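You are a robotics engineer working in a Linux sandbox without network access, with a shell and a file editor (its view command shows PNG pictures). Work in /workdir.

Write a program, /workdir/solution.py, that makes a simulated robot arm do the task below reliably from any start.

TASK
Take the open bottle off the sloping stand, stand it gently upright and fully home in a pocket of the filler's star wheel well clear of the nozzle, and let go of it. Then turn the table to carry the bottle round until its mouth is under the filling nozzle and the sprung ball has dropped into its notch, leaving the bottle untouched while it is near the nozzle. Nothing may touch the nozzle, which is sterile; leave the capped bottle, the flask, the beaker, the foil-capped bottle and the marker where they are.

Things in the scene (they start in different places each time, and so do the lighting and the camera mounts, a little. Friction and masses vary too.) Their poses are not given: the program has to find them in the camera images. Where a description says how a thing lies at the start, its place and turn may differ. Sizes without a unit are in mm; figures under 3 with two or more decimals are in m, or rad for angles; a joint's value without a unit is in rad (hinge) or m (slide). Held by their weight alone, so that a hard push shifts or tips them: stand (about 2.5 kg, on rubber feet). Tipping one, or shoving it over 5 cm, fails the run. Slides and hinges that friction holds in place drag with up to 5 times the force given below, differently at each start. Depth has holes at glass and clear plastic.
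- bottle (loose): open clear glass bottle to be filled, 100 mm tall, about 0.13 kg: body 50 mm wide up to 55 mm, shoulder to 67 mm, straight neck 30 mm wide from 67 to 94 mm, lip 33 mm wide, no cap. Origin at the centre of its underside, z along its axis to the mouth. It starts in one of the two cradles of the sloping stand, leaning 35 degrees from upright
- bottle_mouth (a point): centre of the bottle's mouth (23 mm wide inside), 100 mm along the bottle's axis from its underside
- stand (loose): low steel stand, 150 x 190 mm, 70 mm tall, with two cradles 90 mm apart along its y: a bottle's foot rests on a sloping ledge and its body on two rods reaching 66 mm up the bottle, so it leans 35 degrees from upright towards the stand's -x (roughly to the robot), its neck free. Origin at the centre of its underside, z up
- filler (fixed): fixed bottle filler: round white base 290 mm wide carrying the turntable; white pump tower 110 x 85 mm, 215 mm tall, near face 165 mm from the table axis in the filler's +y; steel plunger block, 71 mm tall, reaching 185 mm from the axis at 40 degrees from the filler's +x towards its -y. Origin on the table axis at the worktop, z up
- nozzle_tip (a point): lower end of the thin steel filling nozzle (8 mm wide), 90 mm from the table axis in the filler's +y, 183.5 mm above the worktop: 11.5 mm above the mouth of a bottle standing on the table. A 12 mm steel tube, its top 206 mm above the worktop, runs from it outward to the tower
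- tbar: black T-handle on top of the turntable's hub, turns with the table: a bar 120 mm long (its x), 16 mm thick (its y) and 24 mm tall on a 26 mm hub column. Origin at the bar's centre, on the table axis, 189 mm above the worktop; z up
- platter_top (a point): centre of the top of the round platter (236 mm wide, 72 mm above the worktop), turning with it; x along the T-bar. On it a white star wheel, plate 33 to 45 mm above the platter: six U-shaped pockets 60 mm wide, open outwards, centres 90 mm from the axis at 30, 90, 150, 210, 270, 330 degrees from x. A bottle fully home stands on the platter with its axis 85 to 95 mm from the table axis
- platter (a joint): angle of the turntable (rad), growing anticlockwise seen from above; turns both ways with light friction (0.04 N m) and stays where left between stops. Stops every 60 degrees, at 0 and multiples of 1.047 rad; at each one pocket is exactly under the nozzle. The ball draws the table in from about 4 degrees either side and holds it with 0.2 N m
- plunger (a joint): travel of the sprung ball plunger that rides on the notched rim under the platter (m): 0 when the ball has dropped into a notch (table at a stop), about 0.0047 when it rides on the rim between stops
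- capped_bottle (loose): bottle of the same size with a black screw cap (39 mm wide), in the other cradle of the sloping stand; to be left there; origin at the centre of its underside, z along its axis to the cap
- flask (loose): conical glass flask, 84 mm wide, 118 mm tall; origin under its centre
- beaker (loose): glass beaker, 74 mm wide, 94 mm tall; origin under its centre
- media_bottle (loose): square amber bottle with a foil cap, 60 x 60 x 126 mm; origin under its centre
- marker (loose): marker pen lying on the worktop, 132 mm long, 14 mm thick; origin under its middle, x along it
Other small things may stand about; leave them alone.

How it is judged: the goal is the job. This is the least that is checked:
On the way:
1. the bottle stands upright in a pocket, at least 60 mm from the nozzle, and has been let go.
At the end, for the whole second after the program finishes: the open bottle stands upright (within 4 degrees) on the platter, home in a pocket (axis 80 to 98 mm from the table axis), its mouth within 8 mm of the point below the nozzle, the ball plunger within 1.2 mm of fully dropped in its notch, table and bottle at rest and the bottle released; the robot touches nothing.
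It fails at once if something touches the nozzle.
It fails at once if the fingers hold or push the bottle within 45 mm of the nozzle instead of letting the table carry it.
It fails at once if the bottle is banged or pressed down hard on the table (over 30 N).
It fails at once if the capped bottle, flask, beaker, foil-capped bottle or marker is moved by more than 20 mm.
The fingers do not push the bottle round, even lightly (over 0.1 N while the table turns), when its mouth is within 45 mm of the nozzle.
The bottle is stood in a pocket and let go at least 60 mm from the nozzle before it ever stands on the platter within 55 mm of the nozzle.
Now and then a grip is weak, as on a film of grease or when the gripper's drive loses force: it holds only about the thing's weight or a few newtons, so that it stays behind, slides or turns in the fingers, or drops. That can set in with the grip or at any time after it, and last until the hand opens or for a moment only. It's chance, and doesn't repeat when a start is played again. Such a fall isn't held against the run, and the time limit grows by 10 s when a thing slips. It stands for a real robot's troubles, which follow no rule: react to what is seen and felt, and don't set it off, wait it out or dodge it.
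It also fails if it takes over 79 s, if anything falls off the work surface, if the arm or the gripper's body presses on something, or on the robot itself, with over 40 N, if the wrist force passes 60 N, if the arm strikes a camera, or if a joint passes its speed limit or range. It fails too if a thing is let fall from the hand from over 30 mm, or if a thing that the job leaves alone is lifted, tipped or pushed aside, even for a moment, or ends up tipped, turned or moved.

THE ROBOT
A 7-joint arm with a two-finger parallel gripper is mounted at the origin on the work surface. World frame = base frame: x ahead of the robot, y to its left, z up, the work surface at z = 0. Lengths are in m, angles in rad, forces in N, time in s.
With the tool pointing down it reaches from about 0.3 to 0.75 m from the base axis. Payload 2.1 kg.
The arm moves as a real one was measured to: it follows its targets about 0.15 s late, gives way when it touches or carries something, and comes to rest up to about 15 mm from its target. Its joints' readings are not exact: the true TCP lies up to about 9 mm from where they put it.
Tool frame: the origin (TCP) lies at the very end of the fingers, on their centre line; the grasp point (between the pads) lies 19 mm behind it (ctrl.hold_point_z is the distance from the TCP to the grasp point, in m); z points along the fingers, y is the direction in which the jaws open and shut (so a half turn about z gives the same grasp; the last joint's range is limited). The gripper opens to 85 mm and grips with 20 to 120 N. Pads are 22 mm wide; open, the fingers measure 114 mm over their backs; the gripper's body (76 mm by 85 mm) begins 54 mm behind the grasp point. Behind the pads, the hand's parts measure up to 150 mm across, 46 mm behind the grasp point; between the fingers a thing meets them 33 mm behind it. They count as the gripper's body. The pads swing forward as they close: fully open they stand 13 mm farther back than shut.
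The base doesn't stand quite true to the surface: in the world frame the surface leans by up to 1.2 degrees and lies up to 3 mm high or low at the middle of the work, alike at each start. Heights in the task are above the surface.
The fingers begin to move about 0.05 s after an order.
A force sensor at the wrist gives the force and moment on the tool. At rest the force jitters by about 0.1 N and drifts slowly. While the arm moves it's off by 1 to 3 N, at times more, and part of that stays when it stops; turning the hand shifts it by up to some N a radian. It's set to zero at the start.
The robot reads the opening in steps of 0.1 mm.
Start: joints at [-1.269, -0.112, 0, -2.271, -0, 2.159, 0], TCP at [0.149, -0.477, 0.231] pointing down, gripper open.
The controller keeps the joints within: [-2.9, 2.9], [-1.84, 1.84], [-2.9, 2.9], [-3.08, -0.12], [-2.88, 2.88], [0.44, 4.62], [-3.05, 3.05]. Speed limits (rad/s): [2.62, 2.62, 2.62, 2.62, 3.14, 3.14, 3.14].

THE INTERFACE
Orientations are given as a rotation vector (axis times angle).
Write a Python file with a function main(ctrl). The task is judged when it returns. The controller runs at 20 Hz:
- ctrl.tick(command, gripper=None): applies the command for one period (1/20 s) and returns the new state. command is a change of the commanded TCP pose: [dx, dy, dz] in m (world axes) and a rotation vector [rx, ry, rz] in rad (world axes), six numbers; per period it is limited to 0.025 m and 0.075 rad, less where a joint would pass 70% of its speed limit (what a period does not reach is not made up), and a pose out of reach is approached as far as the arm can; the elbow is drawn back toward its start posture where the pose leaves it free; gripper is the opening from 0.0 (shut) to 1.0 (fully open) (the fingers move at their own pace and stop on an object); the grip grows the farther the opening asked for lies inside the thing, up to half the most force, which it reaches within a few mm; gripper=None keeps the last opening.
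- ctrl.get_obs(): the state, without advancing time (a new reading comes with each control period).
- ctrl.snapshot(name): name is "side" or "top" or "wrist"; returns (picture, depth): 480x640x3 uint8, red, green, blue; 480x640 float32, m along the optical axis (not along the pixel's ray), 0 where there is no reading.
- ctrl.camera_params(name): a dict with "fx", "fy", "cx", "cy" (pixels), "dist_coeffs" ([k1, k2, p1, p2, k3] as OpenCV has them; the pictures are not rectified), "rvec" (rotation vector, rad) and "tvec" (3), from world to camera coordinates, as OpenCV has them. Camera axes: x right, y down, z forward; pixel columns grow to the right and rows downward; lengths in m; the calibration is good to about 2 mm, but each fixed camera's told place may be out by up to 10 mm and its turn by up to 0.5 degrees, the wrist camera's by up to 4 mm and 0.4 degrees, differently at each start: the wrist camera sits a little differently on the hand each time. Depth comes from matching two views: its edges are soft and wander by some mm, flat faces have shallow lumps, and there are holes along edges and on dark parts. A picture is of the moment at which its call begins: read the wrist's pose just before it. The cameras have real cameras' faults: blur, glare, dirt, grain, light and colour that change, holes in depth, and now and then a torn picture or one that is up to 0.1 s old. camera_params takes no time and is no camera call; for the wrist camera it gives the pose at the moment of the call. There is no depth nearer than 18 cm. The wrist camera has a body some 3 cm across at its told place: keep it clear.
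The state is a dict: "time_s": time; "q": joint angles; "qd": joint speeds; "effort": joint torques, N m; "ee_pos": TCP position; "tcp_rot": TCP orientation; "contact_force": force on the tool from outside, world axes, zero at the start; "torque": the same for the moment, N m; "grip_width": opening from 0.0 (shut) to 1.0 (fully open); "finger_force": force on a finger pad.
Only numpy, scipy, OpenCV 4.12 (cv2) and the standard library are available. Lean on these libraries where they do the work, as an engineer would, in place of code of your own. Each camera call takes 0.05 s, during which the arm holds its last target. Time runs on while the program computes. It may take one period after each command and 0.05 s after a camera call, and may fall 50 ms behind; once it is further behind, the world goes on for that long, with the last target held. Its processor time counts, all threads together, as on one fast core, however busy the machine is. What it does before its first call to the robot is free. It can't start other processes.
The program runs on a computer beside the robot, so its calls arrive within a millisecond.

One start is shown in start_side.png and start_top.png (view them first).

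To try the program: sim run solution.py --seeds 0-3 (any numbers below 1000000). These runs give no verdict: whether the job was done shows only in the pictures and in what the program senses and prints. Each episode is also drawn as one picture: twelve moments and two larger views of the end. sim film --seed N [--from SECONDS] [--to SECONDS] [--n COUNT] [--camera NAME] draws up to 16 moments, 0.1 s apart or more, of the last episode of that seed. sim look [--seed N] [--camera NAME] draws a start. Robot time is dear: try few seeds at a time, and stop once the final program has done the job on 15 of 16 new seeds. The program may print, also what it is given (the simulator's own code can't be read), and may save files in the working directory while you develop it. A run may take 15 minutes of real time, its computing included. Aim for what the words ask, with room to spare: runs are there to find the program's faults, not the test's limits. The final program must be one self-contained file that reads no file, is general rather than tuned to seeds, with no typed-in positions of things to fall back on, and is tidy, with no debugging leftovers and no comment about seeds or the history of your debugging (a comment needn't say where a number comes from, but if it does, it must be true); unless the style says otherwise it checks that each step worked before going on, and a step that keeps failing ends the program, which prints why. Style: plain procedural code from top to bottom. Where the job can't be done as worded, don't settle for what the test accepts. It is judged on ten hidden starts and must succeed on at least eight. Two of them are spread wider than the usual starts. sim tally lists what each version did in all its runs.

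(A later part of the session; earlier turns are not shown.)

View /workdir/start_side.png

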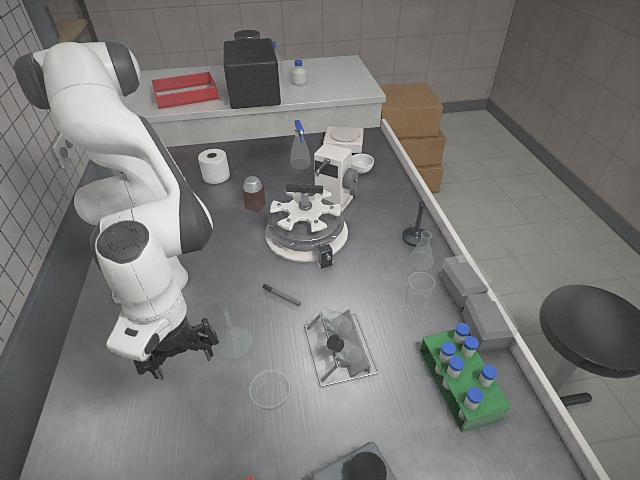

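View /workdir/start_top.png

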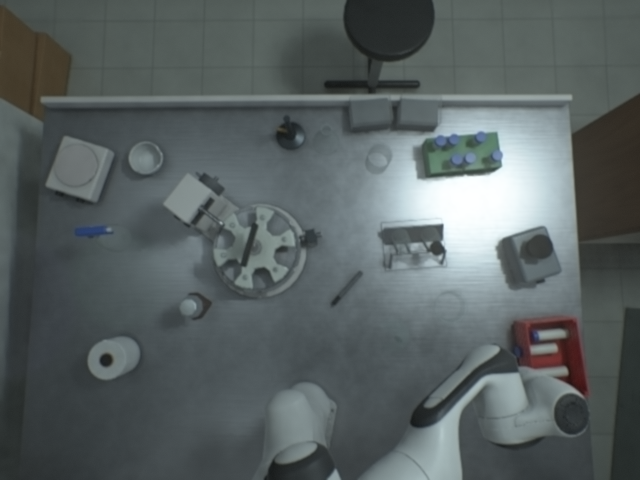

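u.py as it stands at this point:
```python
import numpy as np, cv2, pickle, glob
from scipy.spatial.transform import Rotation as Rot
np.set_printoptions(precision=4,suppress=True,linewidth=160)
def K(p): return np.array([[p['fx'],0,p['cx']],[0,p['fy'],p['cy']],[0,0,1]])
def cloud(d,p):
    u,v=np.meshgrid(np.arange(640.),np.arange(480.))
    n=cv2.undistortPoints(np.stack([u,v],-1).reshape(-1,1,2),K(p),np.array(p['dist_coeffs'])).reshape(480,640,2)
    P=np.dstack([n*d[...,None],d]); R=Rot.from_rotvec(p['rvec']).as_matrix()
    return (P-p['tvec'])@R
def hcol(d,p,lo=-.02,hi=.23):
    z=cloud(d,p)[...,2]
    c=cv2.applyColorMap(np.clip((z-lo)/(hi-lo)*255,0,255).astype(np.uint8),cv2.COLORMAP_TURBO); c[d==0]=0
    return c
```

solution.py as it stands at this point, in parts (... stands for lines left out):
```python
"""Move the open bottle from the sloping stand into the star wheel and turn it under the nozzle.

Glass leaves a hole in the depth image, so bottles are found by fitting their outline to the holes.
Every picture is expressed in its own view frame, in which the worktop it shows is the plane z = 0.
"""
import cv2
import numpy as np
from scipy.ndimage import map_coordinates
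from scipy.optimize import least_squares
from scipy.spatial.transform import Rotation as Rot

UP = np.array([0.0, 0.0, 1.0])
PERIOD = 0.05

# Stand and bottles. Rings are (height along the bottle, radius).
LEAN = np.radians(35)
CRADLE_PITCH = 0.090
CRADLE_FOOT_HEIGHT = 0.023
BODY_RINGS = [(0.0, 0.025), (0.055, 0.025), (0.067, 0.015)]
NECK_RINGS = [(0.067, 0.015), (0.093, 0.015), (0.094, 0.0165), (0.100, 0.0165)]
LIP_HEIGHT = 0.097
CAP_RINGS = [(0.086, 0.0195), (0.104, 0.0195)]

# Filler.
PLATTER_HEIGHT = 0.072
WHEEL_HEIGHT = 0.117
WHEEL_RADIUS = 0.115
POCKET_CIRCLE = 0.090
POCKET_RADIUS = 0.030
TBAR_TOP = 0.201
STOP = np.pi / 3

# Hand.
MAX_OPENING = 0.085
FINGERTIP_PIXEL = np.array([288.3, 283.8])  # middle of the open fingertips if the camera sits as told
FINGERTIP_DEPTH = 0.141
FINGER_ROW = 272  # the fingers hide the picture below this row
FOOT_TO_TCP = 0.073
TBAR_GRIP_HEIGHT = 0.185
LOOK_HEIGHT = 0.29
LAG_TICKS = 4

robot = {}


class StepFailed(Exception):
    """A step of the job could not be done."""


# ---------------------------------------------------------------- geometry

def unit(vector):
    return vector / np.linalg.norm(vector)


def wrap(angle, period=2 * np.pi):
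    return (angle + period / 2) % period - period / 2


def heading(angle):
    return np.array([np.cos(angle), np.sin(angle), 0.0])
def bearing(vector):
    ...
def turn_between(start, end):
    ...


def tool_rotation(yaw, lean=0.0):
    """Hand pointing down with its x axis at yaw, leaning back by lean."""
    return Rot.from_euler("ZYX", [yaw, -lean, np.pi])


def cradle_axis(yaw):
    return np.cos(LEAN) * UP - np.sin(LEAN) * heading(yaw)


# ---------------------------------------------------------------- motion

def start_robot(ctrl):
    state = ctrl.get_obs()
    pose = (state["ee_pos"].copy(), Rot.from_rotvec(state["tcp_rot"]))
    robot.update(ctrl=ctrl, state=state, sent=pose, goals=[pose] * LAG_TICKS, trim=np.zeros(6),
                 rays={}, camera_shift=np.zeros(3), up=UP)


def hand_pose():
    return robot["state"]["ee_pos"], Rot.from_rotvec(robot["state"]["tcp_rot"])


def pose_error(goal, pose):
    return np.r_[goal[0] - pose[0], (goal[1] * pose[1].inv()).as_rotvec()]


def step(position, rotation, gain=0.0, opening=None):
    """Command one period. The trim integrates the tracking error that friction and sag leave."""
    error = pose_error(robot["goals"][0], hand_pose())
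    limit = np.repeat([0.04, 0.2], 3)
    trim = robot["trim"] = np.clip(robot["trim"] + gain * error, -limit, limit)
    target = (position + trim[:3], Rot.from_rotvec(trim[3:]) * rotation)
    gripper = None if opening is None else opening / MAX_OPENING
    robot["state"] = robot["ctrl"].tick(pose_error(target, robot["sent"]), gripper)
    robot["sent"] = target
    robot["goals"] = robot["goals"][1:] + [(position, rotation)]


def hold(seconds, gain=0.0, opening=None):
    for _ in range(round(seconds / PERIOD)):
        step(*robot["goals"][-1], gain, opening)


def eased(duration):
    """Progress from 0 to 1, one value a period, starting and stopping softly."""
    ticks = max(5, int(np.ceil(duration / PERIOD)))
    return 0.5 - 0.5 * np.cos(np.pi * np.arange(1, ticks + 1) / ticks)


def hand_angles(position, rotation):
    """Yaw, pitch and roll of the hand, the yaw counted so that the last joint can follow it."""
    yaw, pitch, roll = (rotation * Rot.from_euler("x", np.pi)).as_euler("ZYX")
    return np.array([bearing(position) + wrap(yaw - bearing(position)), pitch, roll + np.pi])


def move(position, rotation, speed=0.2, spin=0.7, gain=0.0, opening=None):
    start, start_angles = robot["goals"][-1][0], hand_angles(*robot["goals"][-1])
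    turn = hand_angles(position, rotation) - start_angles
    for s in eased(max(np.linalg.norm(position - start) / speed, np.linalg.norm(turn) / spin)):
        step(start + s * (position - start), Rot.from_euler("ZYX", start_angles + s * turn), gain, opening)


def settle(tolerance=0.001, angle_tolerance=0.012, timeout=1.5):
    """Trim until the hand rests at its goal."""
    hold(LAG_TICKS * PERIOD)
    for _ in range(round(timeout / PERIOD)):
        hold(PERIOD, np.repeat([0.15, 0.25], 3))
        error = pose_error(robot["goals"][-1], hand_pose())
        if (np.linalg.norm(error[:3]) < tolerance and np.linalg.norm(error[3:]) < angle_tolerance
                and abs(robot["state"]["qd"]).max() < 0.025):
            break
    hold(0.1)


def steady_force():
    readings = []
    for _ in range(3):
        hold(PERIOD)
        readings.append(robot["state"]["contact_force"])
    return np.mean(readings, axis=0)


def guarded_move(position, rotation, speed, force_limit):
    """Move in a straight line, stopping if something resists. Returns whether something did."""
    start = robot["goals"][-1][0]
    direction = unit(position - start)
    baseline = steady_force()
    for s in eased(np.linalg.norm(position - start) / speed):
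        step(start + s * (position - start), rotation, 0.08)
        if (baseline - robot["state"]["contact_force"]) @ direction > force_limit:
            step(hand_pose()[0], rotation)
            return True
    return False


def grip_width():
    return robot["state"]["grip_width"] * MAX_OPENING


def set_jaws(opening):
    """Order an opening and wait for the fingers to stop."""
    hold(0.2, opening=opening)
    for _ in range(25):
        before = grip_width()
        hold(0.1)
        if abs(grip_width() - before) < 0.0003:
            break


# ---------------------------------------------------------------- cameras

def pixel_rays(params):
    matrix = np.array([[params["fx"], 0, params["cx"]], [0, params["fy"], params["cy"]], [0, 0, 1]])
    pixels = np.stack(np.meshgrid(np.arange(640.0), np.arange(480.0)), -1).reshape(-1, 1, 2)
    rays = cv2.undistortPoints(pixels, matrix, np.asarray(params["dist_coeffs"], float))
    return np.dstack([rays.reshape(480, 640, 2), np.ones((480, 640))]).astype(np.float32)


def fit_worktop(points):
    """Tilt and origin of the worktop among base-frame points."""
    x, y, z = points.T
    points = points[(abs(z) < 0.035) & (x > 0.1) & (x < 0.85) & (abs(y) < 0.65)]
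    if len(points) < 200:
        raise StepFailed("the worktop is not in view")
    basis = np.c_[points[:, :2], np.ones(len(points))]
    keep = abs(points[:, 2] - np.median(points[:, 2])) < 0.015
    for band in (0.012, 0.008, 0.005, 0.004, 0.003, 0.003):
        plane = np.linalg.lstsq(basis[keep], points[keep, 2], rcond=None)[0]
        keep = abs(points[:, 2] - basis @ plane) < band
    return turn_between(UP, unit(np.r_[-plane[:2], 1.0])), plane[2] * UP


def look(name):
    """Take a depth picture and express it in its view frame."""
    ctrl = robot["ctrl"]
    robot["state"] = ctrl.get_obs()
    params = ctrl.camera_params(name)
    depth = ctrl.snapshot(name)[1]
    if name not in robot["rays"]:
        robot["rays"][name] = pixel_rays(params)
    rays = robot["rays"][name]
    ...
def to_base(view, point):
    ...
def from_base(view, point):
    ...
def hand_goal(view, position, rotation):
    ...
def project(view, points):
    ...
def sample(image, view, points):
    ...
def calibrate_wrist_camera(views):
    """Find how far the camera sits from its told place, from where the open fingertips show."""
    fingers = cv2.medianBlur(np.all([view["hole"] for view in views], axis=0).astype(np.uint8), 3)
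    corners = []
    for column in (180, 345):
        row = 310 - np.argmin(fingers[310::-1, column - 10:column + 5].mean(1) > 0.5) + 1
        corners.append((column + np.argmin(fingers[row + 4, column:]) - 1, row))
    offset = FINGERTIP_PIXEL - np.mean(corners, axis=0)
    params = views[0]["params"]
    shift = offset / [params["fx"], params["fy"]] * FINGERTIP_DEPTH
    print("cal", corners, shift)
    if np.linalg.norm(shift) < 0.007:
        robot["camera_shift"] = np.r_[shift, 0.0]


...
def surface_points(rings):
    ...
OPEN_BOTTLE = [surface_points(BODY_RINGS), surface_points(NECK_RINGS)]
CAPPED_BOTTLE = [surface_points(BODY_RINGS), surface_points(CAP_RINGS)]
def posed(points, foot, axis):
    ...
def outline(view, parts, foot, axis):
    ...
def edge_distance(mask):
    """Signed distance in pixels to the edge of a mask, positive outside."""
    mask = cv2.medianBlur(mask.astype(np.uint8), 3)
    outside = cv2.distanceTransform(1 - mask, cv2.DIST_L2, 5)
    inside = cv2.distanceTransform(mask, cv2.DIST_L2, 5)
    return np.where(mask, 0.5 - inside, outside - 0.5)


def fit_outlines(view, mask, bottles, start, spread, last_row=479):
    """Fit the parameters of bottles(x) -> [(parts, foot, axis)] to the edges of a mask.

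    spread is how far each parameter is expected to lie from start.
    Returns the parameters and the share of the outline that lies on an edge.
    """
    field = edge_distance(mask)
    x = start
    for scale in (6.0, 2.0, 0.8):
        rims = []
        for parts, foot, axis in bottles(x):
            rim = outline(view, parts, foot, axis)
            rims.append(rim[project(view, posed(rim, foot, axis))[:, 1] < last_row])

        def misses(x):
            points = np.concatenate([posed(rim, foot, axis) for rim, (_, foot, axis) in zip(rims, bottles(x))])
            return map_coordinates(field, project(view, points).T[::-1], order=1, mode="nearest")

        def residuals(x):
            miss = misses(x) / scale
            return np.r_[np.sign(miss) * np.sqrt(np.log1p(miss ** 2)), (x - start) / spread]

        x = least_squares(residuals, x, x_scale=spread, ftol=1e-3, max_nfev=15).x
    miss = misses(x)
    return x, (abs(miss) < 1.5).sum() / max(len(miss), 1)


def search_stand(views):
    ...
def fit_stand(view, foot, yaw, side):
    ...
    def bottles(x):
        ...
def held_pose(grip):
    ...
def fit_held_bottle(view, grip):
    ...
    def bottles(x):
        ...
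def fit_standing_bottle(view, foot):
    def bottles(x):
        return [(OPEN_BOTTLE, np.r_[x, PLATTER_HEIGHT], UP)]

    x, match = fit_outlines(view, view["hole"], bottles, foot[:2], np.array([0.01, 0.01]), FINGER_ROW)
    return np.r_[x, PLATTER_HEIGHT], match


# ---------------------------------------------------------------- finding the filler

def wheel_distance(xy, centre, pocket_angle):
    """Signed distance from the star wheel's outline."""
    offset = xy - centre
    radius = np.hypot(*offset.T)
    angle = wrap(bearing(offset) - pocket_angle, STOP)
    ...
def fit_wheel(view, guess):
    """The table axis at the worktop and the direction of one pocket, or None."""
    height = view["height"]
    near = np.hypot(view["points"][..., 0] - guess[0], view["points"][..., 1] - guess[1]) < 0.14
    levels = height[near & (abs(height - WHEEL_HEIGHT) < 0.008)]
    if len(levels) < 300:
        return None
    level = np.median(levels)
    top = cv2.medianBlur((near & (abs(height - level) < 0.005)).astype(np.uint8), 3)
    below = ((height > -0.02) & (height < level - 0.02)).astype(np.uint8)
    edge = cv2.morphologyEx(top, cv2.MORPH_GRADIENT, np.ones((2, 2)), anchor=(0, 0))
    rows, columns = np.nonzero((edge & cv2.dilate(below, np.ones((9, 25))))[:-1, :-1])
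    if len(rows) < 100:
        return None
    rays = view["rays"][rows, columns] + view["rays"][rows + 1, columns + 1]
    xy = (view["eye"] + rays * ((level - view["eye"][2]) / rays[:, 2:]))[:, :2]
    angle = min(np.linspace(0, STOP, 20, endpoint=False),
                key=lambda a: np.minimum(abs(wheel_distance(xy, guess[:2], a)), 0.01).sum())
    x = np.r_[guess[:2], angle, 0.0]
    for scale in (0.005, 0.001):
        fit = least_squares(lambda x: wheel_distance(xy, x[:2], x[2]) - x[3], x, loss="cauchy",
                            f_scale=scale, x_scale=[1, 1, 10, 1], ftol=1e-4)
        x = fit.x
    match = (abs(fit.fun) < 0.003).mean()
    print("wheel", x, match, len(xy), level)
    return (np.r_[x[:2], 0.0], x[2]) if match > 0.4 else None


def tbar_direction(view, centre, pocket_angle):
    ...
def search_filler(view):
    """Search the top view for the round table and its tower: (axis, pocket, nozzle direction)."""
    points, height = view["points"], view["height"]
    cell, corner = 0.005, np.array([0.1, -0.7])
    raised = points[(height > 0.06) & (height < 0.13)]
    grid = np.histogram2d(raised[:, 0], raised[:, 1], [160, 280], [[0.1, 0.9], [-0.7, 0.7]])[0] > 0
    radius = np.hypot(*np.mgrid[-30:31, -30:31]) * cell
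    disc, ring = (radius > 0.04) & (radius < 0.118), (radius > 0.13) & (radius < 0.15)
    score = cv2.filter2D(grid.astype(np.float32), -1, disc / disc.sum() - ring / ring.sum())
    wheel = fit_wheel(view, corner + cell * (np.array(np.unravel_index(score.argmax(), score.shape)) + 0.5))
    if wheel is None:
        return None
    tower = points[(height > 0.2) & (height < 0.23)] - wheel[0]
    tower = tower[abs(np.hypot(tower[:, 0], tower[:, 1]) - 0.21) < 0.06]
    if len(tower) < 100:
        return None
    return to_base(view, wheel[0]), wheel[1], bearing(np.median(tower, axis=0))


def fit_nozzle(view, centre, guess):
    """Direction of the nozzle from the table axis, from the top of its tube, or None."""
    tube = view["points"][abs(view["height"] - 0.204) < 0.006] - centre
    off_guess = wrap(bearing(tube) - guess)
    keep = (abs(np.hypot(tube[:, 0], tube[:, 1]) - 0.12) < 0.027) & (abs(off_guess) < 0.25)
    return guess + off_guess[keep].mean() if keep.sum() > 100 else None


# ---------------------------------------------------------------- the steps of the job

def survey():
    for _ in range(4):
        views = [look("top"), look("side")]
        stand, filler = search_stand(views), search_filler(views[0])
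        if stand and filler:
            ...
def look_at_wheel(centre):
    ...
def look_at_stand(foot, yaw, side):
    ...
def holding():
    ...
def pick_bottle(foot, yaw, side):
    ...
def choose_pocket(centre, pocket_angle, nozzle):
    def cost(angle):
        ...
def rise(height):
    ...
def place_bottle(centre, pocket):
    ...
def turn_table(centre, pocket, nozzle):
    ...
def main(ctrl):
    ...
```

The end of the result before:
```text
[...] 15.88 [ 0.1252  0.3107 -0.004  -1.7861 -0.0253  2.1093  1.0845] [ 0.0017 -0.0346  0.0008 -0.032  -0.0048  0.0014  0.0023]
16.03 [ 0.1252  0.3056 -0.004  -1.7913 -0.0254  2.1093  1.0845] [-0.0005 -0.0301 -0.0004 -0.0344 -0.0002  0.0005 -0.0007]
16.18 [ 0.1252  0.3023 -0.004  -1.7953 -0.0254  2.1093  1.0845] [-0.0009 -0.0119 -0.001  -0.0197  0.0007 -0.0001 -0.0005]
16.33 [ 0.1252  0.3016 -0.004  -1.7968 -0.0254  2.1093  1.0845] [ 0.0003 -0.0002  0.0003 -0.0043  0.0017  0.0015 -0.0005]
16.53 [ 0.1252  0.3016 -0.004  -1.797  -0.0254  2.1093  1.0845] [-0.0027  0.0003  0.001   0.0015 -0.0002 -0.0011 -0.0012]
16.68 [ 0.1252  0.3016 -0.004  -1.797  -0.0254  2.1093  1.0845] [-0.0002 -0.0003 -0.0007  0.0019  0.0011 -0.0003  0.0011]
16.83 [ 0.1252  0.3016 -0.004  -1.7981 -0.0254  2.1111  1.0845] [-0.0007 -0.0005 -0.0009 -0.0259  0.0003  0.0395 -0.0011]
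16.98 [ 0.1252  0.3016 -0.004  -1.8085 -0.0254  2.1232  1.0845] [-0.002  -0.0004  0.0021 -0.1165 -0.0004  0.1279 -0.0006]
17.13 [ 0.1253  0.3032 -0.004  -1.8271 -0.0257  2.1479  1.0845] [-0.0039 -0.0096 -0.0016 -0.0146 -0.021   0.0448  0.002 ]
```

```bash
cd /workdir; cat > plant.py <<'E'
# rough offline stand-in for the arm, with the friction fitted from the logs
from u import *
DH=[(0,.333,0),(0,0,-1),(0,.316,1),(.0825,0,1),(-.0825,.384,-1),(0,0,1),(.088,0,1)]
def fk(q):
    T=np.eye(4);Z=[];O=[]
    for (a,d,al),t in zip(DH,q):
        c,s=np.cos(t),np.sin(t);ca,sa=(1,0) if al==0 else (0,al)
        T=T@np.array([[c,-s,0,a],[s*ca,c*ca,-sa,-sa*d],[s*sa,c*sa,ca,ca*d],[0,0,0,1]]);Z.append(T[:3,2]);O.append(T[:3,3])
    Z,O=np.array(Z),np.array(O);p=T[:3,3]+.27*T[:3,2]
    return p,T[:3,:3],Z,O
def J_(Z,O,p): return np.vstack([np.cross(Z,p-O).T,Z.T])
Q0=np.array([-1.269,-.112,0,-2.271,0,2.159,0])
class Plant:
    def __init__(s,q,seed=0):
        r=np.random.default_rng(seed);s.q=q.copy();s.qt=q.copy();s.v=np.zeros(7);s.t=0;s.old=q.copy();s.r=r
        s.f=np.array([.9,2,.9,1.4,.75,1.3,.45])*r.uniform(.75,1.25,7);s.b=r.normal(0,.3,7)*s.f
    def get_obs(s):
        p,R,_,_=fk(s.q);return dict(ee_pos=p,tcp_rot=Rot.from_matrix(R).as_rotvec(),q=s.q.copy(),qd=s.v+s.r.normal(0,.0015,7),time_s=s.t,contact_force=np.zeros(3),grip_width=.33)
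    def tick(s,c,g=None):
        p,R,Z,O=fk(s.qt);pt=p+c[:3];Rt=Rot.from_rotvec(c[3:]).as_matrix()@R;old=s.qt.copy()
        J=J_(Z,O,p);N=np.eye(7)-np.linalg.pinv(J)@J;s.qt=s.qt+.03*N@(Q0-s.qt)*1
        for i in range(3):
            p,R,Z,O=fk(s.qt);s.qt=s.qt+np.linalg.pinv(J_(Z,O,p))@np.r_[pt-p,Rot.from_matrix(Rt@R.T).as_rotvec()]
        p,R,Z,O=fk(s.q);J=J_(Z,O,p-.16*R[:,2])
        Kp=J.T@np.diag([750]*3+[15]*3)@J+np.diag([40,30,50,25,35,25,10.]);Kd=J.T@np.diag([37]*3+[2]*3)@J+np.diag([4,6,5,5,3,2,1.])
        M=np.eye(7)*.1
        for m,k,P in((4,3,O[3]),(3,4,(O[3]+O[4])/2),(2.5,5,O[5]),(2,7,p-.17*R[:,2])):
            j=np.cross(Z,P-O).T;j[:,k:]=0;M+=m*j.T@j
        dt=.005;A=M+dt*Kd
        for k in range(10):
            tg=s.old+(old-s.old)*min(1,(k+6)/10) if k<5 else old+(s.qt-old)*(k-4)/10
            b=M@s.v+dt*(Kp@(tg-s.q)+s.b);v=s.v
            for it in range(6):
                for i in range(7):
                    x=b[i]-A[i]@v+A[i,i]*v[i];v[i]=np.sign(x)*max(abs(x)-dt*s.f[i],0)/A[i,i]
            s.q+=v*dt
        s.old=old;s.t+=.05;return s.get_obs()
E
cat > tune.py <<'E'
from plant import *
import solution as S, itertools
from multiprocessing import Pool
def trial(a):
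    (ki,kr,kp,clip,speed),seed=a
    r=np.random.default_rng(seed);P=Plant(np.array([-.5,.1,0,-2.1,0,2.2,0]),seed);S.start_robot(P);R=S.robot
    tgt=np.array([r.uniform(.45,.66),r.uniform(-.05,.2),.145]);yaw=r.uniform(-2,-.3);rot=S.tool_rotation(yaw)
    S.move(tgt+[0,0,.09]+.05*S.heading(yaw),rot);S.hold(.3)
    S.move(tgt+[0,0,.08],rot,speed=.06);S.hold(.2)
    tgt=tgt+np.r_[r.normal(0,.002,2),0];E=[]
    for z in np.arange(.08,-.005,-speed*.05):
        p,rr=S.hand_pose();e=S.pose_error((tgt,rot),(p,rr));f=tgt-(p+rr.apply([0,0,.073]));e[:3]=f;e[2]=0
        E.append((p[2]-tgt[2],np.hypot(*f[:2]),np.linalg.norm(e[3:])))
        R['trim']+=e*np.repeat([ki,kr],3)
        S.step(tgt+[0,0,z]+np.clip(kp*e[:3],-clip,clip),rot)
    E=np.array(E);return E[(E[:,0]<.05)&(E[:,0]>.03),1].max(),E[E[:,0]<.008,1].max(),E[-1,2]
if __name__=='__main__':
  with Pool(4) as p:
    for c in [(.08,.08,0,0,.05),(.08,.08,0,0,.02),(.15,.15,0,0,.02),(.15,.15,.7,.004,.02),(.15,.15,1.5,.004,.02),(.1,.1,1.,.004,.02),(.2,.1,1.,.004,.02),(.15,.1,1.,.004,.03)]:
        X=np.array(p.map(trial,[(c,s) for s in range(12)]))*1000;print(c,X.mean(0),X.max(0))
E
time OMP_NUM_THREADS=1 python3 tune.py
```

```text
multiprocessing.pool.RemoteTraceback: 
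"""
Traceback (most recent call last):
  File "/workdir/tune.py", line 16, in trial
    E=np.array(E);return E[(E[:,0]<.05)&(E[:,0]>.03),1].max(),E[E[:,0]<.008,1].max(),E[-1,2]
                                                              ~~~~~~~~~~~~~~~~~~~~^^
ValueError: zero-size array to reduction operation maximum which has no identity
"""

The above exception was the direct cause of the following exception:

Traceback (most recent call last):
  File "/workdir/tune.py", line 20, in <module>
    X=np.array(p.map(trial,[(c,s) for s in range(12)]))*1000;print(c,X.mean(0),X.max(0))
               ~~~~~^^^^^^^^^^^^^^^^^^^^^^^^^^^^^^^^^^
ValueError: zero-size array to reduction operation maximum which has no identity

real	0m2.242s
user	0m4.874s
sys	0m0.161s
```

```bash
cd /workdir; sed -i 's/np.arange(.08,-.005,/np.arange(.08,-.02,/; s/E\[E\[:,0\]<.008,1\]/E[(E[:,0]<.006)\&(E[:,0]>-.003),1]/' tune.py; time OMP_NUM_THREADS=1 python3 tune.py
```

```text
(0.08, 0.08, 0, 0, 0.05) [6.1713 1.0762 4.8121] [11.4803  2.9819 10.4757]
(0.08, 0.08, 0, 0, 0.02) [2.8555 0.4441 1.0332] [6.6255 0.9485 3.65  ]
(0.15, 0.15, 0, 0, 0.02) [1.9649 0.2157 0.4704] [3.9997 0.6605 1.7365]
(0.15, 0.15, 0.7, 0.004, 0.02) [1.0778 0.1901 0.4769] [2.3428 0.3587 1.5521]
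(0.15, 0.15, 1.5, 0.004, 0.02) [2.1771 2.3654 3.0405] [4.5926 5.3464 7.3642]
(0.1, 0.1, 1.0, 0.004, 0.02) [1.7389 0.6654 0.7479] [4.8775 2.6297 2.2765]
(0.2, 0.1, 1.0, 0.004, 0.02) [1.7864 1.4663 1.9269] [5.3414 4.7426 8.92  ]
(0.15, 0.1, 1.0, 0.004, 0.03) [2.1912 1.0414 1.952 ] [5.1221 4.5251 6.7541]

real	0m15.964s
user	0m52.951s
sys	0m0.175s
```

```bash
cd /workdir; cp solution.py v1.py; python3 - <<'E'
s=open('v1.py').read()
def between(a,b): return s[s.index(a):s.index(b)]
head='''"""Move the open bottle from the sloping stand into the star wheel and turn it under the nozzle.

Glass leaves a hole in the depth image, so bottles are found by fitting their outline to the holes.
Every picture is expressed in its own view frame, in which the worktop it shows is the plane z = 0.
Each precise move is laid out from a wrist picture taken just before it, which cancels most of
the error in the arm's joint readings.
"""
import cv2
import numpy as np
from scipy.ndimage import map_coordinates
from scipy.optimize import least_squares
from scipy.spatial.transform import Rotation as Rot

UP = np.array([0.0, 0.0, 1.0])

# Stand and bottles. Rings are (height along the bottle, radius).
LEAN = np.radians(35)
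CRADLE_PITCH = 0.090
CRADLE_FOOT_HEIGHT = 0.023
BODY_RADIUS = 0.025
BODY_RINGS = [(0.0, BODY_RADIUS), (0.055, BODY_RADIUS), (0.067, 0.015)]
NECK_RINGS = [(0.067, 0.015), (0.093, 0.015), (0.094, 0.0165), (0.100, 0.0165)]
CAP_RINGS = [(0.086, 0.0195), (0.104, 0.0195)]
NECK_HEIGHT = 0.086  # where the bottle is gripped

# Filler.
PLATTER_HEIGHT = 0.072
WHEEL_HEIGHT = 0.117
WHEEL_RADIUS = 0.115
POCKET_CIRCLE = 0.090
POCKET_RADIUS = 0.030
TBAR_TOP = 0.201
TBAR_GRIP_HEIGHT = 0.185
STOP = np.pi / 3

# Arm, hand and wrist camera.
PERIOD = 0.05
LAG = 0.17
MAX_TWIST = 2.75  # hand yaw, from the arm's own bearing, that the last joint allows
MAX_OPENING = 0.085
NECK_IN_HAND = np.array([0.0, 0.0, -0.012])
FINGERTIP_PIXEL = np.array([288.3, 283.8])  # middle of the open fingertips if the camera sits as told
FINGERTIP_DEPTH = 0.141
FINGER_ROW = 272  # the fingers can hide the wrist picture below this row
CARRY_HEIGHT = 0.245
LOOK_HEIGHT = 0.30

robot = {}


class StepFailed(Exception):
    """A step of the job could not be done."""


'''
geo=between('# ---------------------------------------------------------------- geometry','def cradle_axis')+'''def reachable_yaw(yaw, position, limit=MAX_TWIST):
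    return bearing(position) + np.clip(wrap(yaw - bearing(position)), -limit, limit)


def bottle_axis(yaw, lean):
    """Foot-to-mouth direction of a bottle that leans back from the direction yaw."""
    return np.cos(lean) * UP - np.sin(lean) * heading(yaw)


def held_pose(grip):
    """Foot and axis in the tool frame for grip = (x, y, z of the neck, swing about the jaws' axis)."""
    axis = -np.array([np.sin(grip[3]), 0.0, np.cos(grip[3])])
    return grip[:3] - NECK_HEIGHT * axis, axis


def hand_for_upright(foot, yaw, grip):
    """Hand pose that holds the bottle upright with its foot at the given place."""
    rotation = tool_rotation(yaw, -grip[3])
    return foot - rotation.apply(held_pose(grip)[0]), rotation


'''
motion='''# ---------------------------------------------------------------- motion

def start_robot(ctrl):
    state = ctrl.get_obs()
    pose = (state["ee_pos"].copy(), Rot.from_rotvec(state["tcp_rot"]))
    robot.update(ctrl=ctrl, state=state, home=pose, goal=pose, sent=pose, trim=np.zeros(6),
                 rays={}, camera_shift=np.zeros(3), up=UP)


def hand_pose():
    return robot["state"]["ee_pos"], Rot.from_rotvec(robot["state"]["tcp_rot"])


def pose_error(goal, pose):
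    return np.r_[goal[0] - pose[0], (goal[1] * pose[1].inv()).as_rotvec()]


def step(position, rotation, opening=None):
    """Command a goal for one period. The trim added to it makes up for friction and sag."""
    limit = np.repeat([0.04, 0.15], 3)
    trim = robot["trim"] = robot["trim"].clip(-limit, limit)
    target = (position + trim[:3], Rot.from_rotvec(trim[3:]) * rotation)
    gripper = None if opening is None else opening / MAX_OPENING
    robot["state"] = robot["ctrl"].tick(pose_error(target, robot["sent"]), gripper)
    robot.update(goal=(position, rotation), sent=target)


def hold(seconds, opening=None):
    for _ in range(round(seconds / PERIOD)):
        step(*robot["goal"], opening)


def eased(duration):
    """Progress from 0 to 1, one value a period, starting and stopping softly."""
    ticks = max(6, int(np.ceil(duration / PERIOD)))
    return 0.5 - 0.5 * np.cos(np.pi * np.arange(1, ticks + 1) / ticks)


def hand_angles(position, rotation):
    """Yaw, pitch and roll of the hand, the yaw counted so that the last joint can follow it."""
    yaw, pitch, roll = (rotation * Rot.from_euler("x", np.pi)).as_euler("ZYX")
    return np.array([reachable_yaw(yaw, position, np.pi), pitch, roll + np.pi])


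def move(position, rotation, speed=0.2, spin=0.7, opening=None):
    """Move through free space; speed and spin are means over the way."""
    start, start_angles = robot["goal"][0], hand_angles(*robot["goal"])
    turn = hand_angles(position, rotation) - start_angles
    for s in eased(max(np.linalg.norm(position - start) / speed, np.linalg.norm(turn) / spin)):
        step(start + s * (position - start), Rot.from_euler("ZYX", start_angles + s * turn), opening)


def arrive():
    """Let the arm come to rest, and make up any large part of the way that it lost."""
    for _ in range(3):
        hold(0.4)
        error = pose_error(robot["goal"], hand_pose())
        if np.linalg.norm(error[:3]) < 0.02 and np.linalg.norm(error[3:]) < 0.08:
            return
        goal = robot["goal"]
        robot.update(goal=hand_pose(), sent=hand_pose(), trim=np.zeros(6))
        move(*goal, speed=0.06, spin=0.25)
    raise StepFailed("the arm cannot reach its goal")


def creep(position, rotation, direction, speed, force_limit, point=np.zeros(3)):
    """Go slowly along a direction to a pose, keeping a point of the tool frame on its line.

    The arm does not stop on the way, so its joints' friction stays steady and can be trimmed out.
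    Returns the distance that was left when something resisted, or None if nothing did.
    """
    forces = []
    for _ in range(3):
        hold(PERIOD)
        forces.append(robot["state"]["contact_force"])
    along = (robot["goal"][0] - position) @ direction
    for _ in range(int((3 * abs(along) / speed + 3) / PERIOD)):
        here, tool = hand_pose()
        miss = position + rotation.apply(point) - here - tool.apply(point)
        remaining = miss @ direction
        sideways = miss - remaining * direction
        if (np.mean(forces, axis=0) - robot["state"]["contact_force"]) @ direction > force_limit:
            step(position + (along - speed * LAG) * direction, rotation)
            return remaining
        if remaining < speed * LAG:
            step(position + along * direction, rotation)
            return None
        robot["trim"] += 0.14 * np.r_[sideways, (rotation * tool.inv()).as_rotvec()]
        along += speed * PERIOD * np.clip(1.5 - np.linalg.norm(sideways) / 0.004, 0.3, 1)
        step(position + along * direction + np.clip(0.5 * sideways, -0.003, 0.003), rotation)
    raise StepFailed("the arm cannot reach its goal")


def grip_width():
    return robot["state"]["grip_width"] * MAX_OPENING


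def holding_bottle():
    return 0.02 < grip_width() < 0.04


def set_jaws(opening):
    """Order an opening and wait for the fingers to stop."""
    hold(0.2, opening)
    for _ in range(25):
        before = grip_width()
        hold(0.1)
        if abs(grip_width() - before) < 0.0003:
            break


def let_go(opening, distance):
    """Open the hand and draw it straight back until the fingers are clear."""
    set_jaws(opening)
    position, rotation = hand_pose()[0], robot["goal"][1]
    back = -rotation.apply(UP)
    if creep(position + distance * back, rotation, back, 0.045, 12) is not None:
        raise StepFailed("the hand is caught on something")


def rise(height, opening=None):
    position, rotation = robot["goal"]
    move(np.r_[position[:2], max(height, position[2])], rotation, speed=0.13, opening=opening)


'''
cams=between('# ---------------------------------------------------------------- cameras','def fit_outlines').replace('''    print("cal", corners, shift)\n''','''    print("cal", shift) #DBG\n''')
bottle='''def fit_outlines(view, mask, bottles, start, spread):
    """Fit the parameters of bottles(x) -> [(parts, foot, axis)] to the edges of a mask.

    spread is how far each parameter is expected to lie from start.
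    Returns the parameters and the share of the first bottle's outline that lies on an edge.
    """
    def pixels(rims, x):
        return [project(view, posed(rim, foot, axis)) for rim, (_, foot, axis) in zip(rims, bottles(x))]

    def misses(points):
        return map_coordinates(field, points.T[::-1], order=1, mode="nearest")

    def residuals(x):
        miss = misses(np.concatenate(pixels(rims, x))) / scale
        return np.r_[np.sign(miss) * np.sqrt(np.log1p(miss ** 2)), (x - start) / spread]

    field = edge_distance(mask)
    x = start
    for scale in (6.0, 2.0, 0.8):
        rims = [outline(view, *bottle) for bottle in bottles(x)]
        rims = [rim[seen[:, 1] < FINGER_ROW] for rim, seen in zip(rims, pixels(rims, x))]
        if len(rims[0]) < 10:
            return start, 0.0
        x = least_squares(residuals, x, x_scale=spread, ftol=1e-3, max_nfev=15).x
    return x, np.mean(abs(misses(pixels(rims, x)[0])) < 1.5)


def new_bottle(foot, yaw, lean=0.0, level=0.0, side=0):
    """A resting bottle: its foot in the base frame and that foot's height above the worktop.

    side is +1 or -1 if it lies in a cradle with the capped bottle to its left or right.
    """
    return dict(foot=foot, yaw=yaw, lean=lean, level=level, side=side)


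def to_capped(yaw, side):
    return side * CRADLE_PITCH * heading(yaw + np.pi / 2)


def fit_bottle(view, bottle):
    """Refine a resting bottle's place in a wrist view. Returns the bottle and the outline's match."""
    def bottles(x):
        foot, axis = np.r_[x[:2], bottle["level"]], bottle_axis(x[2], bottle["lean"])
        capped = [(CAPPED_BOTTLE, foot + to_capped(x[2], bottle["side"]), axis)] if bottle["side"] else []
        return [(OPEN_BOTTLE, foot, axis)] + capped

    mask = view["hole"] | (view["height"] > 0.085) if bottle["side"] else view["hole"]
    start = np.r_[from_base(view, bottle["foot"])[:2], bottle["yaw"]]
    x, match = fit_outlines(view, mask, bottles, start, np.array([0.015, 0.015, 0.1]))
    print("bottle", x, match) #DBG
    yaw = x[2] if bottle["lean"] else bottle["yaw"]
    return dict(bottle, foot=to_base(view, np.r_[x[:2], bottle["level"]]), yaw=yaw), match


def fit_grip(view, grip):
    """How the bottle sits in the hand: as expected, unless the picture shows otherwise."""
    def bottles(x):
        foot, axis = held_pose(x)
        return [(OPEN_BOTTLE, view["tcp"] + view["tool"].apply(foot), view["tool"].apply(axis))]

    spread = np.array([0.002, 0.003, 0.003, 0.05])
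    fits = [fit_outlines(view, view["hole"], bottles, grip, spread)]
    if fits[0][1] < 0.75:
        fits += [fit_outlines(view, view["hole"], bottles, np.r_[NECK_IN_HAND, swing], spread * [1, 1, 3, 2])
                 for swing in (-0.75, -0.5, -0.25, 0.0, 0.15)]
    seen, match = max(fits, key=lambda fit: fit[1])
    print("held", seen, held_pose(seen)[0], match) #DBG
    return (seen, True) if match > 0.6 else (grip, False)


def glass_places(views, holes, level):
    """Grid points at a height that lie in a hole in both fixed cameras' views."""
    grid = np.meshgrid(np.arange(0.2, 0.85, 0.005), np.arange(-0.65, 0.65, 0.005), level)
    grid = np.stack(grid, -1).reshape(-1, 3)
    return grid[sum(sample(hole, view, grid) for hole, view in zip(holes, views)) > 1.3]


def glass_score(views, holes, places, glass, clear):
    """How well there are holes at the offsets glass from each place, and none at the offsets clear."""
    return sum(sample(hole, view, places[:, None] + glass).mean(1) - sample(hole, view, places[:, None] + clear).mean(1)
               for hole, view in zip(holes, views))


def cap_score(view, mouths):
    """How much of something opaque shows round each of these bottle mouths."""
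    around = [0.008 * heading(angle) for angle in STOP * np.arange(6)]
    return (abs(sample(view["height"], view, mouths[..., None, :] + around) - 0.105) < 0.02).mean(-1)


def search_stand(views):
    """Search the fixed cameras' views for two leaning bottles, one capped. Returns the open one."""
    holes = [cv2.blur(view["hole"].astype(np.float32), (7, 7)) for view in views]
    middle = 0.035
    places = glass_places(views, holes, CRADLE_FOOT_HEIGHT + middle * np.cos(LEAN))
    if len(places) == 0:
        return None
    best, bottle = 1.4, None
    for yaw in np.radians(np.arange(-85, 86, 5)):
        axis = bottle_axis(yaw, LEAN)
        for side in (-1, 1):
            across = to_capped(yaw, side)
            glass = [k * axis for k in (-0.025, 0, 0.025, 0.045)] + [k * axis + across for k in (-0.025, 0, 0.02)]
            clear = [k * across for k in (-0.55, 0.5, 1.55)] + [k * across - 0.06 * axis for k in (0, 1)]
            mouths = places + 0.067 * axis
            score = glass_score(views, holes, places, glass, clear)
            score += 0.3 * sum(cap_score(view, mouths + across) - cap_score(view, mouths) for view in views)
            if score.max() > best:
                best = score.max()
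                foot = to_base(views[0], places[score.argmax()] - middle * axis)
                bottle = new_bottle(foot, yaw, LEAN, CRADLE_FOOT_HEIGHT, side)
    print("stand", best, bottle) #DBG
    return bottle


def search_fallen_bottle(views, first_views):
    """Search what has become a hole since the start for a bottle that lies or stands somewhere."""
    holes = [cv2.blur((view["hole"] & ~first["hole"]).astype(np.float32), (5, 5))
             for view, first in zip(views, first_views)]
    middle = 0.035
    best, bottle = 1.1, None
    for lean, level in ((np.pi / 2, BODY_RADIUS), (0.0, 0.0), (0.0, PLATTER_HEIGHT)):
        places = glass_places(views, holes, level + middle * np.cos(lean))
        if len(places) == 0:
            continue
        for yaw in np.radians(np.arange(0, 360, 10)) if lean else [0.0]:
            axis, across = bottle_axis(yaw, lean), heading(yaw + np.pi / 2)
            glass = ([k * axis for k in (-0.028, 0, 0.03, 0.055)]
                     + [k * axis + m * across for k in (-0.028, 0.012) for m in (-0.017, 0.017)])
            clear = [k * axis + side * m * across for side in (-1, 1)
                     for k, m in ((-0.02, 0.038), (0.01, 0.038), (0.055, 0.027))]
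            score = glass_score(views, holes, places, glass, clear)
            if score.max() > best:
                best = score.max()
                foot = to_base(views[0], places[score.argmax()] - middle * axis)
                bottle = new_bottle(foot, yaw if lean else bearing(foot), lean, level)
    print("fallen", best, bottle) #DBG
    return bottle


'''
filler=between('# ---------------------------------------------------------------- finding the filler','# ---------------------------------------------------------------- the steps')
filler=filler.replace('''    match = (abs(fit.fun) < 0.003).mean()
    print("wheel", x, match, len(xy), level)
    return (np.r_[x[:2], 0.0], x[2]) if match > 0.4 else None''','''    pixel = (view["eye"][2] - level) / view["params"]["fx"]
    match = np.mean(abs(fit.fun) < 3 * pixel)
    print("wheel", x, match, len(xy), level) #DBG
    return (np.r_[x[:2], 0.0], x[2]) if match > 0.55 else None''')
filler=filler.replace('''round table and its tower: (axis, pocket, nozzle direction)."""''','''round table and its tower.

    Returns the table's axis and the directions from it of one pocket and of the nozzle.
    """''').replace("return to_base(view, wheel[0]), wheel[1], bearing(np.median(tower, axis=0))","return dict(centre=to_base(view, wheel[0]), pocket=wheel[1], nozzle=bearing(np.median(tower, axis=0)))")
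steps='''# ---------------------------------------------------------------- taking the bottle

def survey():
    """Find the open bottle and the filler with the fixed cameras."""
    for _ in range(4):
        views = [look("top"), look("side")]
        bottle, filler = search_stand(views), search_filler(views[0])
        if bottle and filler:
            robot["up"] = unit(sum(view["tilt"].apply(UP) for view in views))
            return views, bottle, filler
    raise StepFailed("the stand with its bottles or the filler was not found")


def hand_yaw_for(bottle):
    """Of the two hand yaws that put the jaws across a leaning bottle, the less twisted."""
    if not bottle["lean"] or bottle["side"]:
        return bottle["yaw"]
    return bearing(bottle["foot"]) + wrap(bottle["yaw"] - bearing(bottle["foot"]), np.pi)


def go_above(bottle):
    neck = bottle["foot"] + NECK_HEIGHT * bottle_axis(bottle["yaw"], bottle["lean"])
    height = LOOK_HEIGHT if bottle["level"] == PLATTER_HEIGHT else CARRY_HEIGHT
    move(np.r_[neck[:2], height], tool_rotation(hand_yaw_for(bottle)), opening=MAX_OPENING)
    arrive()


def look_at_bottle(bottle, least_match):
    """The wrist view and the bottle as it shows there, or None if it is not where expected."""
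    for _ in range(3):
        view = look("wrist")
        seen, match = fit_bottle(view, bottle)
        if match > least_match:
            return view, seen
    return None


def make_sure_it_is_open(view, bottle):
    """The open one of the two bottles on the stand, judged from close by."""
    across = to_capped(bottle["yaw"], bottle["side"])
    mouth = from_base(view, bottle["foot"]) + 0.102 * bottle_axis(bottle["yaw"], LEAN)
    print("caps", cap_score(view, mouth), cap_score(view, mouth + across)) #DBG
    if cap_score(view, mouth) > cap_score(view, mouth + across) + 0.3:
        return dict(bottle, foot=bottle["foot"] + across, side=-bottle["side"])
    return bottle


def grasp_goal(view, bottle, yaw, stand_off):
    """Hand goal stand_off short of the neck, and the grip it leads to.

    The fingers point along the bottle's axis, unless it leans too far for that.
    """
    foot, axis = from_base(view, bottle["foot"]), bottle_axis(bottle["yaw"], bottle["lean"])
    flipped = np.cos(bottle["yaw"] - yaw) < 0
    lean = -bottle["lean"] if flipped else bottle["lean"]
    hand_lean = np.clip(lean, -np.pi / 4, np.pi / 4)
    rotation = tool_rotation(bottle["yaw"] + np.pi * flipped, hand_lean)
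    position = foot + NECK_HEIGHT * axis - rotation.apply(NECK_IN_HAND + stand_off * UP)
    return *hand_goal(view, position, rotation), np.r_[NECK_IN_HAND, lean - hand_lean]


def pick_bottle(bottle):
    """From above the bottle, grip its neck and lift it. Returns the grip, or None without it."""
    seen = look_at_bottle(bottle, 0.5)
    if seen is None:
        return None
    view, bottle = seen
    if bottle["side"]:
        bottle = make_sure_it_is_open(view, bottle)
    yaw = hand_yaw_for(bottle)
    move(*grasp_goal(view, bottle, yaw, 0.07)[:2], speed=0.12, spin=0.4, opening=0.06)
    arrive()
    view, bottle = look_at_bottle(bottle, 0.3) or seen
    position, rotation, grip = grasp_goal(view, bottle, yaw, 0.0)
    if creep(position, rotation, rotation.apply(UP), 0.03, 6) is not None:
        let_go(0.06, 0.05)
        return None
    hold(0.2)
    print("at", pose_error((position, rotation), hand_pose())) #DBG
    set_jaws(0.0)
    print("grip", grip_width(), robot["state"]["finger_force"], robot["state"]["contact_force"]) #DBG
    if holding_bottle():
        lifted = hand_pose()[0] + 0.055 * UP
        creep(lifted, rotation, UP, 0.06, 15)
    if not holding_bottle():
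        let_go(0.06, 0.05)
        return None
    if bottle["level"] == PLATTER_HEIGHT:
        rise(CARRY_HEIGHT)
    else:
        move(np.r_[position[:2], CARRY_HEIGHT], tool_rotation(yaw), speed=0.12, spin=0.4)
    return grip


def find_lost_bottle(bottle, first_views):
    """Look for the bottle where it was last at rest, and else all over. Ends above it."""
    rise(CARRY_HEIGHT, MAX_OPENING)
    if np.linalg.norm((robot["goal"][0] - bottle["foot"])[:2]) < 0.2:
        go_above(bottle)
        if look_at_bottle(bottle, 0.6):
            return bottle
    move(*robot["home"], speed=0.25, spin=0.9)
    for _ in range(4):
        hold(0.3)
        found = search_fallen_bottle([look("top"), look("side")], first_views)
        if found:
            go_above(found)
            return found
    raise StepFailed("the bottle is lost: it neither lies nor stands where it can be seen")


def lower_bottle(position, rotation, grip):
    """Lower the bottle until it stands. Returns whether it touched down where expected."""
    overshoot = 0.010
    left = creep(position - overshoot * UP, rotation, -UP, 0.02, 2.5, held_pose(grip)[0])
    print("touch", left, pose_error((position, rotation), hand_pose())) #DBG
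    return left is None or left < overshoot + 0.02


def stand_on_worktop(grip):
    """Stand a bottle that sits askew in the hand on a free spot, to be gripped afresh."""
    yaw = bearing(robot["goal"][0]).clip(-0.5, 0.0)
    move(0.56 * heading(yaw) + LOOK_HEIGHT * UP, tool_rotation(yaw))
    arrive()
    view = look("wrist")
    cell = 0.005
    grid = np.stack(np.meshgrid(np.arange(0.2, 0.8, cell), np.arange(-0.6, 0.3, cell), 0.0), -1)[:, :, 0]
    bare = cv2.medianBlur((abs(view["height"]) < 0.004).astype(np.uint8), 7)
    bare[[0, -1]] = bare[:, [0, -1]] = 0
    room = cv2.distanceTransform(sample(bare, view, grid), cv2.DIST_L2, 5) * cell
    room[abs(np.linalg.norm(grid, axis=-1) - 0.5) > 0.1] = 0
    print("room", room.max()) #DBG
    if room.max() < 0.05:
        raise StepFailed("there is no free spot to stand the bottle on")
    foot = to_base(view, grid.reshape(-1, 3)[room.argmax()])
    position, rotation = hand_for_upright(foot, bearing(foot), grip)
    move(np.r_[position[:2], 0.2], rotation, spin=0.45)
    move(position + 0.035 * UP, rotation, speed=0.1)
    if holding_bottle() and not lower_bottle(position, rotation, grip):
        raise StepFailed("the bottle met something above the worktop")
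    let_go(0.07, 0.04)
    return new_bottle(foot, bearing(foot))


# ---------------------------------------------------------------- loading and turning the table

def look_at_wheel(filler):
    """Update the filler's axis and pocket direction. Returns the wrist view and the axis in it."""
    for _ in range(4):
        view = look("wrist")
        wheel = fit_wheel(view, from_base(view, filler["centre"]))
        if wheel:
            filler["centre"] = to_base(view, wheel[0])
            filler["pocket"] += wrap(wheel[1] - filler["pocket"], STOP)
            return view, wheel[0]
    raise StepFailed("the star wheel is not seen")


def choose_pocket(filler):
    """Direction of the pocket that needs the least turn while being well clear and in easy reach."""
    def cost(angle):
        turn = (filler["nozzle"] - angle) % (2 * np.pi)
        reach = np.linalg.norm((filler["centre"] + POCKET_CIRCLE * heading(angle))[:2])
        twist = abs(wrap(angle - bearing(filler["centre"])))
        return turn + 20 * max(0, np.radians(100) - turn) + 50 * max(0, reach - 0.67) + 20 * max(0, twist - 2.5)

    return wrap(min(filler["pocket"] + STOP * np.arange(6), key=cost))


def pocket_goal(view, centre, filler, grip, foot_height):
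    foot = centre + (POCKET_CIRCLE - 0.0005) * heading(filler["pocket"]) + foot_height * UP
    return hand_goal(view, *hand_for_upright(foot, filler["pocket"], grip))


def go_beside_wheel(filler, grip):
    """Hold the bottle over the bare worktop beside the pocket, and see how it sits in the hand."""
    for radius in (0.15, 0.19, 0.22):
        place = filler["centre"] + radius * heading(filler["pocket"]) + CARRY_HEIGHT * UP
        move(place, tool_rotation(filler["pocket"]), spin=0.6)
        arrive()
        if not holding_bottle():
            break
        grip, seen = fit_grip(look("wrist"), grip)
        if seen:
            break
    return grip


def stand_in_pocket(filler, grip):
    """Lower the bottle into the pocket and let go. Returns False if that had to be broken off."""
    width = grip_width()
    view, centre = look_at_wheel(filler)
    move(*pocket_goal(view, centre, filler, grip, WHEEL_HEIGHT + 0.055), speed=0.08)
    hold(0.2)
    over_rim = pocket_goal(view, centre, filler, grip, WHEEL_HEIGHT + 0.02)
    blocked = creep(*over_rim, -UP, 0.025, 4, held_pose(grip)[0]) is not None
    if not blocked and abs(grip_width() - width) < 0.001:
        hold(0.2)
        view, centre = look_at_wheel(filler)
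        if lower_bottle(*pocket_goal(view, centre, filler, grip, PLATTER_HEIGHT), grip):
            let_go(0.07, 0.05)
            return True
    position, rotation = hand_pose()[0], robot["goal"][1]
    creep(position + 0.03 * UP, rotation, UP, 0.045, 15)
    rise(CARRY_HEIGHT)
    return False


def bottle_in_pocket(view, centre, filler):
    """The bottle as seen standing in the pocket, or None, and its offset from the pocket's centre."""
    middle = centre + POCKET_CIRCLE * heading(filler["pocket"]) + PLATTER_HEIGHT * UP
    bottle, match = fit_bottle(view, new_bottle(to_base(view, middle), filler["pocket"], level=PLATTER_HEIGHT))
    offset = from_base(view, bottle["foot"]) - middle
    offset = offset @ heading(filler["pocket"]), offset @ heading(filler["pocket"] + np.pi / 2)
    print("in pocket", np.array(offset), match) #DBG
    return (bottle if match > 0.45 else None), offset


def load_bottle(bottle, filler, first_views):
    """Bring the bottle from wherever it rests until it is seen standing home in a pocket."""
    filler["pocket"] = choose_pocket(filler)
    grip = None
    for _ in range(6):
        if grip is None:
            grip = pick_bottle(bottle)
        if holding_bottle() and grip is not None and abs(grip[3]) < 0.5:
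            grip = go_beside_wheel(filler, grip)
        if not holding_bottle() or grip is None:
            print("The bottle is not in the hand: looking for it.")
            bottle, grip = find_lost_bottle(bottle, first_views), None
        elif abs(grip[3]) > 0.13:
            print("The bottle sits askew in the hand: gripping it afresh.")
            bottle, grip = find_lost_bottle(stand_on_worktop(grip), first_views), None
        elif stand_in_pocket(filler, grip):
            rise(LOOK_HEIGHT, MAX_OPENING)
            arrive()
            for _ in range(3):
                placed, (outward, _) = bottle_in_pocket(*look_at_wheel(filler), filler)
                if placed and -0.006 < outward < 0.0045:
                    return
            print("The bottle is not home in its pocket: taking it again.")
            bottle, grip = placed or find_lost_bottle(bottle, first_views), None
    raise StepFailed("the bottle could not be stood in a pocket")


def find_nozzle(filler):
    """Measure the nozzle's direction with the wrist camera facing the tower."""
    yaw = reachable_yaw(filler["nozzle"] + np.pi, filler["centre"], 2.5)
    move(filler["centre"] + LOOK_HEIGHT * UP, tool_rotation(yaw), spin=0.9)
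    arrive()
    for _ in range(4):
        nozzle = fit_nozzle(*look_at_wheel(filler), filler["nozzle"])
        if nozzle is not None:
            filler["nozzle"] = nozzle
            return
    raise StepFailed("the nozzle is not seen")


def turn_by_tbar(filler, view, centre, turn):
    """Grip the T-bar over the axis, turn it as far as the wrist allows, let go and rise."""
    base = bearing(filler["centre"])
    bar = tbar_direction(view, centre, filler["pocket"])
    yaw = base + wrap(bar + turn / 2 - base, np.pi) - turn / 2
    if abs(yaw - base) > MAX_TWIST:
        yaw += np.pi * np.sign(turn)
    turn = np.clip(yaw + turn, base - MAX_TWIST, base + MAX_TWIST) - yaw
    move(*hand_goal(view, centre + 0.24 * UP, tool_rotation(yaw)), spin=0.9, opening=0.05)
    arrive()
    view, centre = look_at_wheel(filler)
    position, rotation = hand_goal(view, centre + TBAR_GRIP_HEIGHT * UP, tool_rotation(yaw))
    if creep(position, rotation, -UP, 0.03, 6) is None:
        hold(0.2)
        set_jaws(0.0)
    print("bar", grip_width(), robot["state"]["contact_force"]) #DBG
    position, axis = robot["goal"][0], view["tilt"].apply(UP)
    for s in eased(abs(turn) / 0.5):
        if not 0.008 < grip_width() < 0.02:
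            print("The T-bar is not firmly in the hand: gripping it again.")
            break
        step(position, Rot.from_rotvec(s * turn * axis) * rotation)
    hold(0.3)
    for _ in range(12):
        robot["trim"][5] += 0.15 * pose_error(robot["goal"], hand_pose())[5]
        hold(PERIOD)
    filler["pocket"] += hand_angles(*hand_pose())[0] - hand_angles(position, rotation)[0]
    let_go(0.06, 0.025)
    rise(LOOK_HEIGHT)
    arrive()


def turn_table(filler):
    """Turn until the bottle's pocket is seen to be in line with the nozzle, which is at a stop."""
    for turns_made in range(5):
        view, centre = look_at_wheel(filler)
        turn = wrap(filler["nozzle"] - filler["pocket"])
        print("remaining", np.degrees(turn)) #DBG
        if abs(turn) < np.radians(0.7):
            bottle_in_pocket(view, centre, filler)
            return
        if turns_made < 4:
            turn_by_tbar(filler, view, centre, turn)
    raise StepFailed("the table does not come to rest at the stop under the nozzle")


def main(ctrl):
    start_robot(ctrl)
    try:
        first_views, bottle, filler = survey()
        start_view = look("wrist")
        go_above(bottle)
        calibrate_wrist_camera([start_view, look("wrist")])
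        load_bottle(bottle, filler, first_views)
        find_nozzle(filler)
        turn_table(filler)
        print("Done: the bottle stands under the nozzle.")
    except StepFailed as failure:
        print("Stopped:", failure)
'''
open('work.py','w').write(head+geo+motion+cams+bottle+filler+steps)
E
sed -i 's/robot\["goals"\]\[-1\]/robot["goal"]/' wrap.txt
cat > dev.sh <<'E'
grep -v '#DBG' work.py > solution.py
cat work.py wrap.txt $2 > dev.py; sim run dev.py --seeds $1
E
grep -v '#DBG' work.py > solution.py
cat > tune.py <<'E'
from plant import *
import solution as S
from multiprocessing import Pool
def trial(seed):
    r=np.random.default_rng(seed);P=Plant(np.array([-.5,.1,0,-2.1,0,2.2,0]),seed);S.start_robot(P);R=S.robot
    tgt=np.array([r.uniform(.45,.66),r.uniform(-.05,.2),.145]);yaw=r.uniform(-2,-.3);rot=S.tool_rotation(yaw)
    S.move(tgt+[0,0,.1]+.06*S.heading(yaw),rot);S.arrive()
    S.move(tgt+[0,0,.1],rot,speed=.08);S.hold(.2);pt=np.array([0,0,.074]);t0=P.t
    S.creep(tgt+[0,0,.065],rot,-S.UP,.025,4,pt);S.hold(.3)
    tgt=tgt+np.r_[r.normal(0,.0015,2),0];E=[];tick=P.tick
    def tk(c,g):
        o=tick(c,g);f=o['ee_pos']+Rot.from_rotvec(o['tcp_rot']).apply(pt)-tgt;E.append((o['ee_pos'][2]-tgt[2],np.hypot(*f[:2])));return o
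    P.tick=tk;S.creep(tgt,rot,-S.UP,.02,4,pt);S.hold(.4);t=P.t-t0;e=np.array(E);E.clear()
    S.let_go(.07,.05)
    return e[(e[:,0]<.047)&(e[:,0]>.03),1].max(),e[-1,1],e[-1,0],np.array(E)[:,1].max(),t/1000
if __name__=='__main__':
  with Pool(4) as p:
    X=np.array(p.map(trial,range(32)))*1000;print(X.mean(0),X.max(0),X.min(0))
E
OMP_NUM_THREADS=1 python3 tune.py
```

```text
[0.7149 0.6234 0.2297 9.4159 6.425 ] [ 2.4775  1.498   0.7586 10.5826  7.    ] [ 0.1596  0.4352 -0.5449  8.1889  5.9   ]
```

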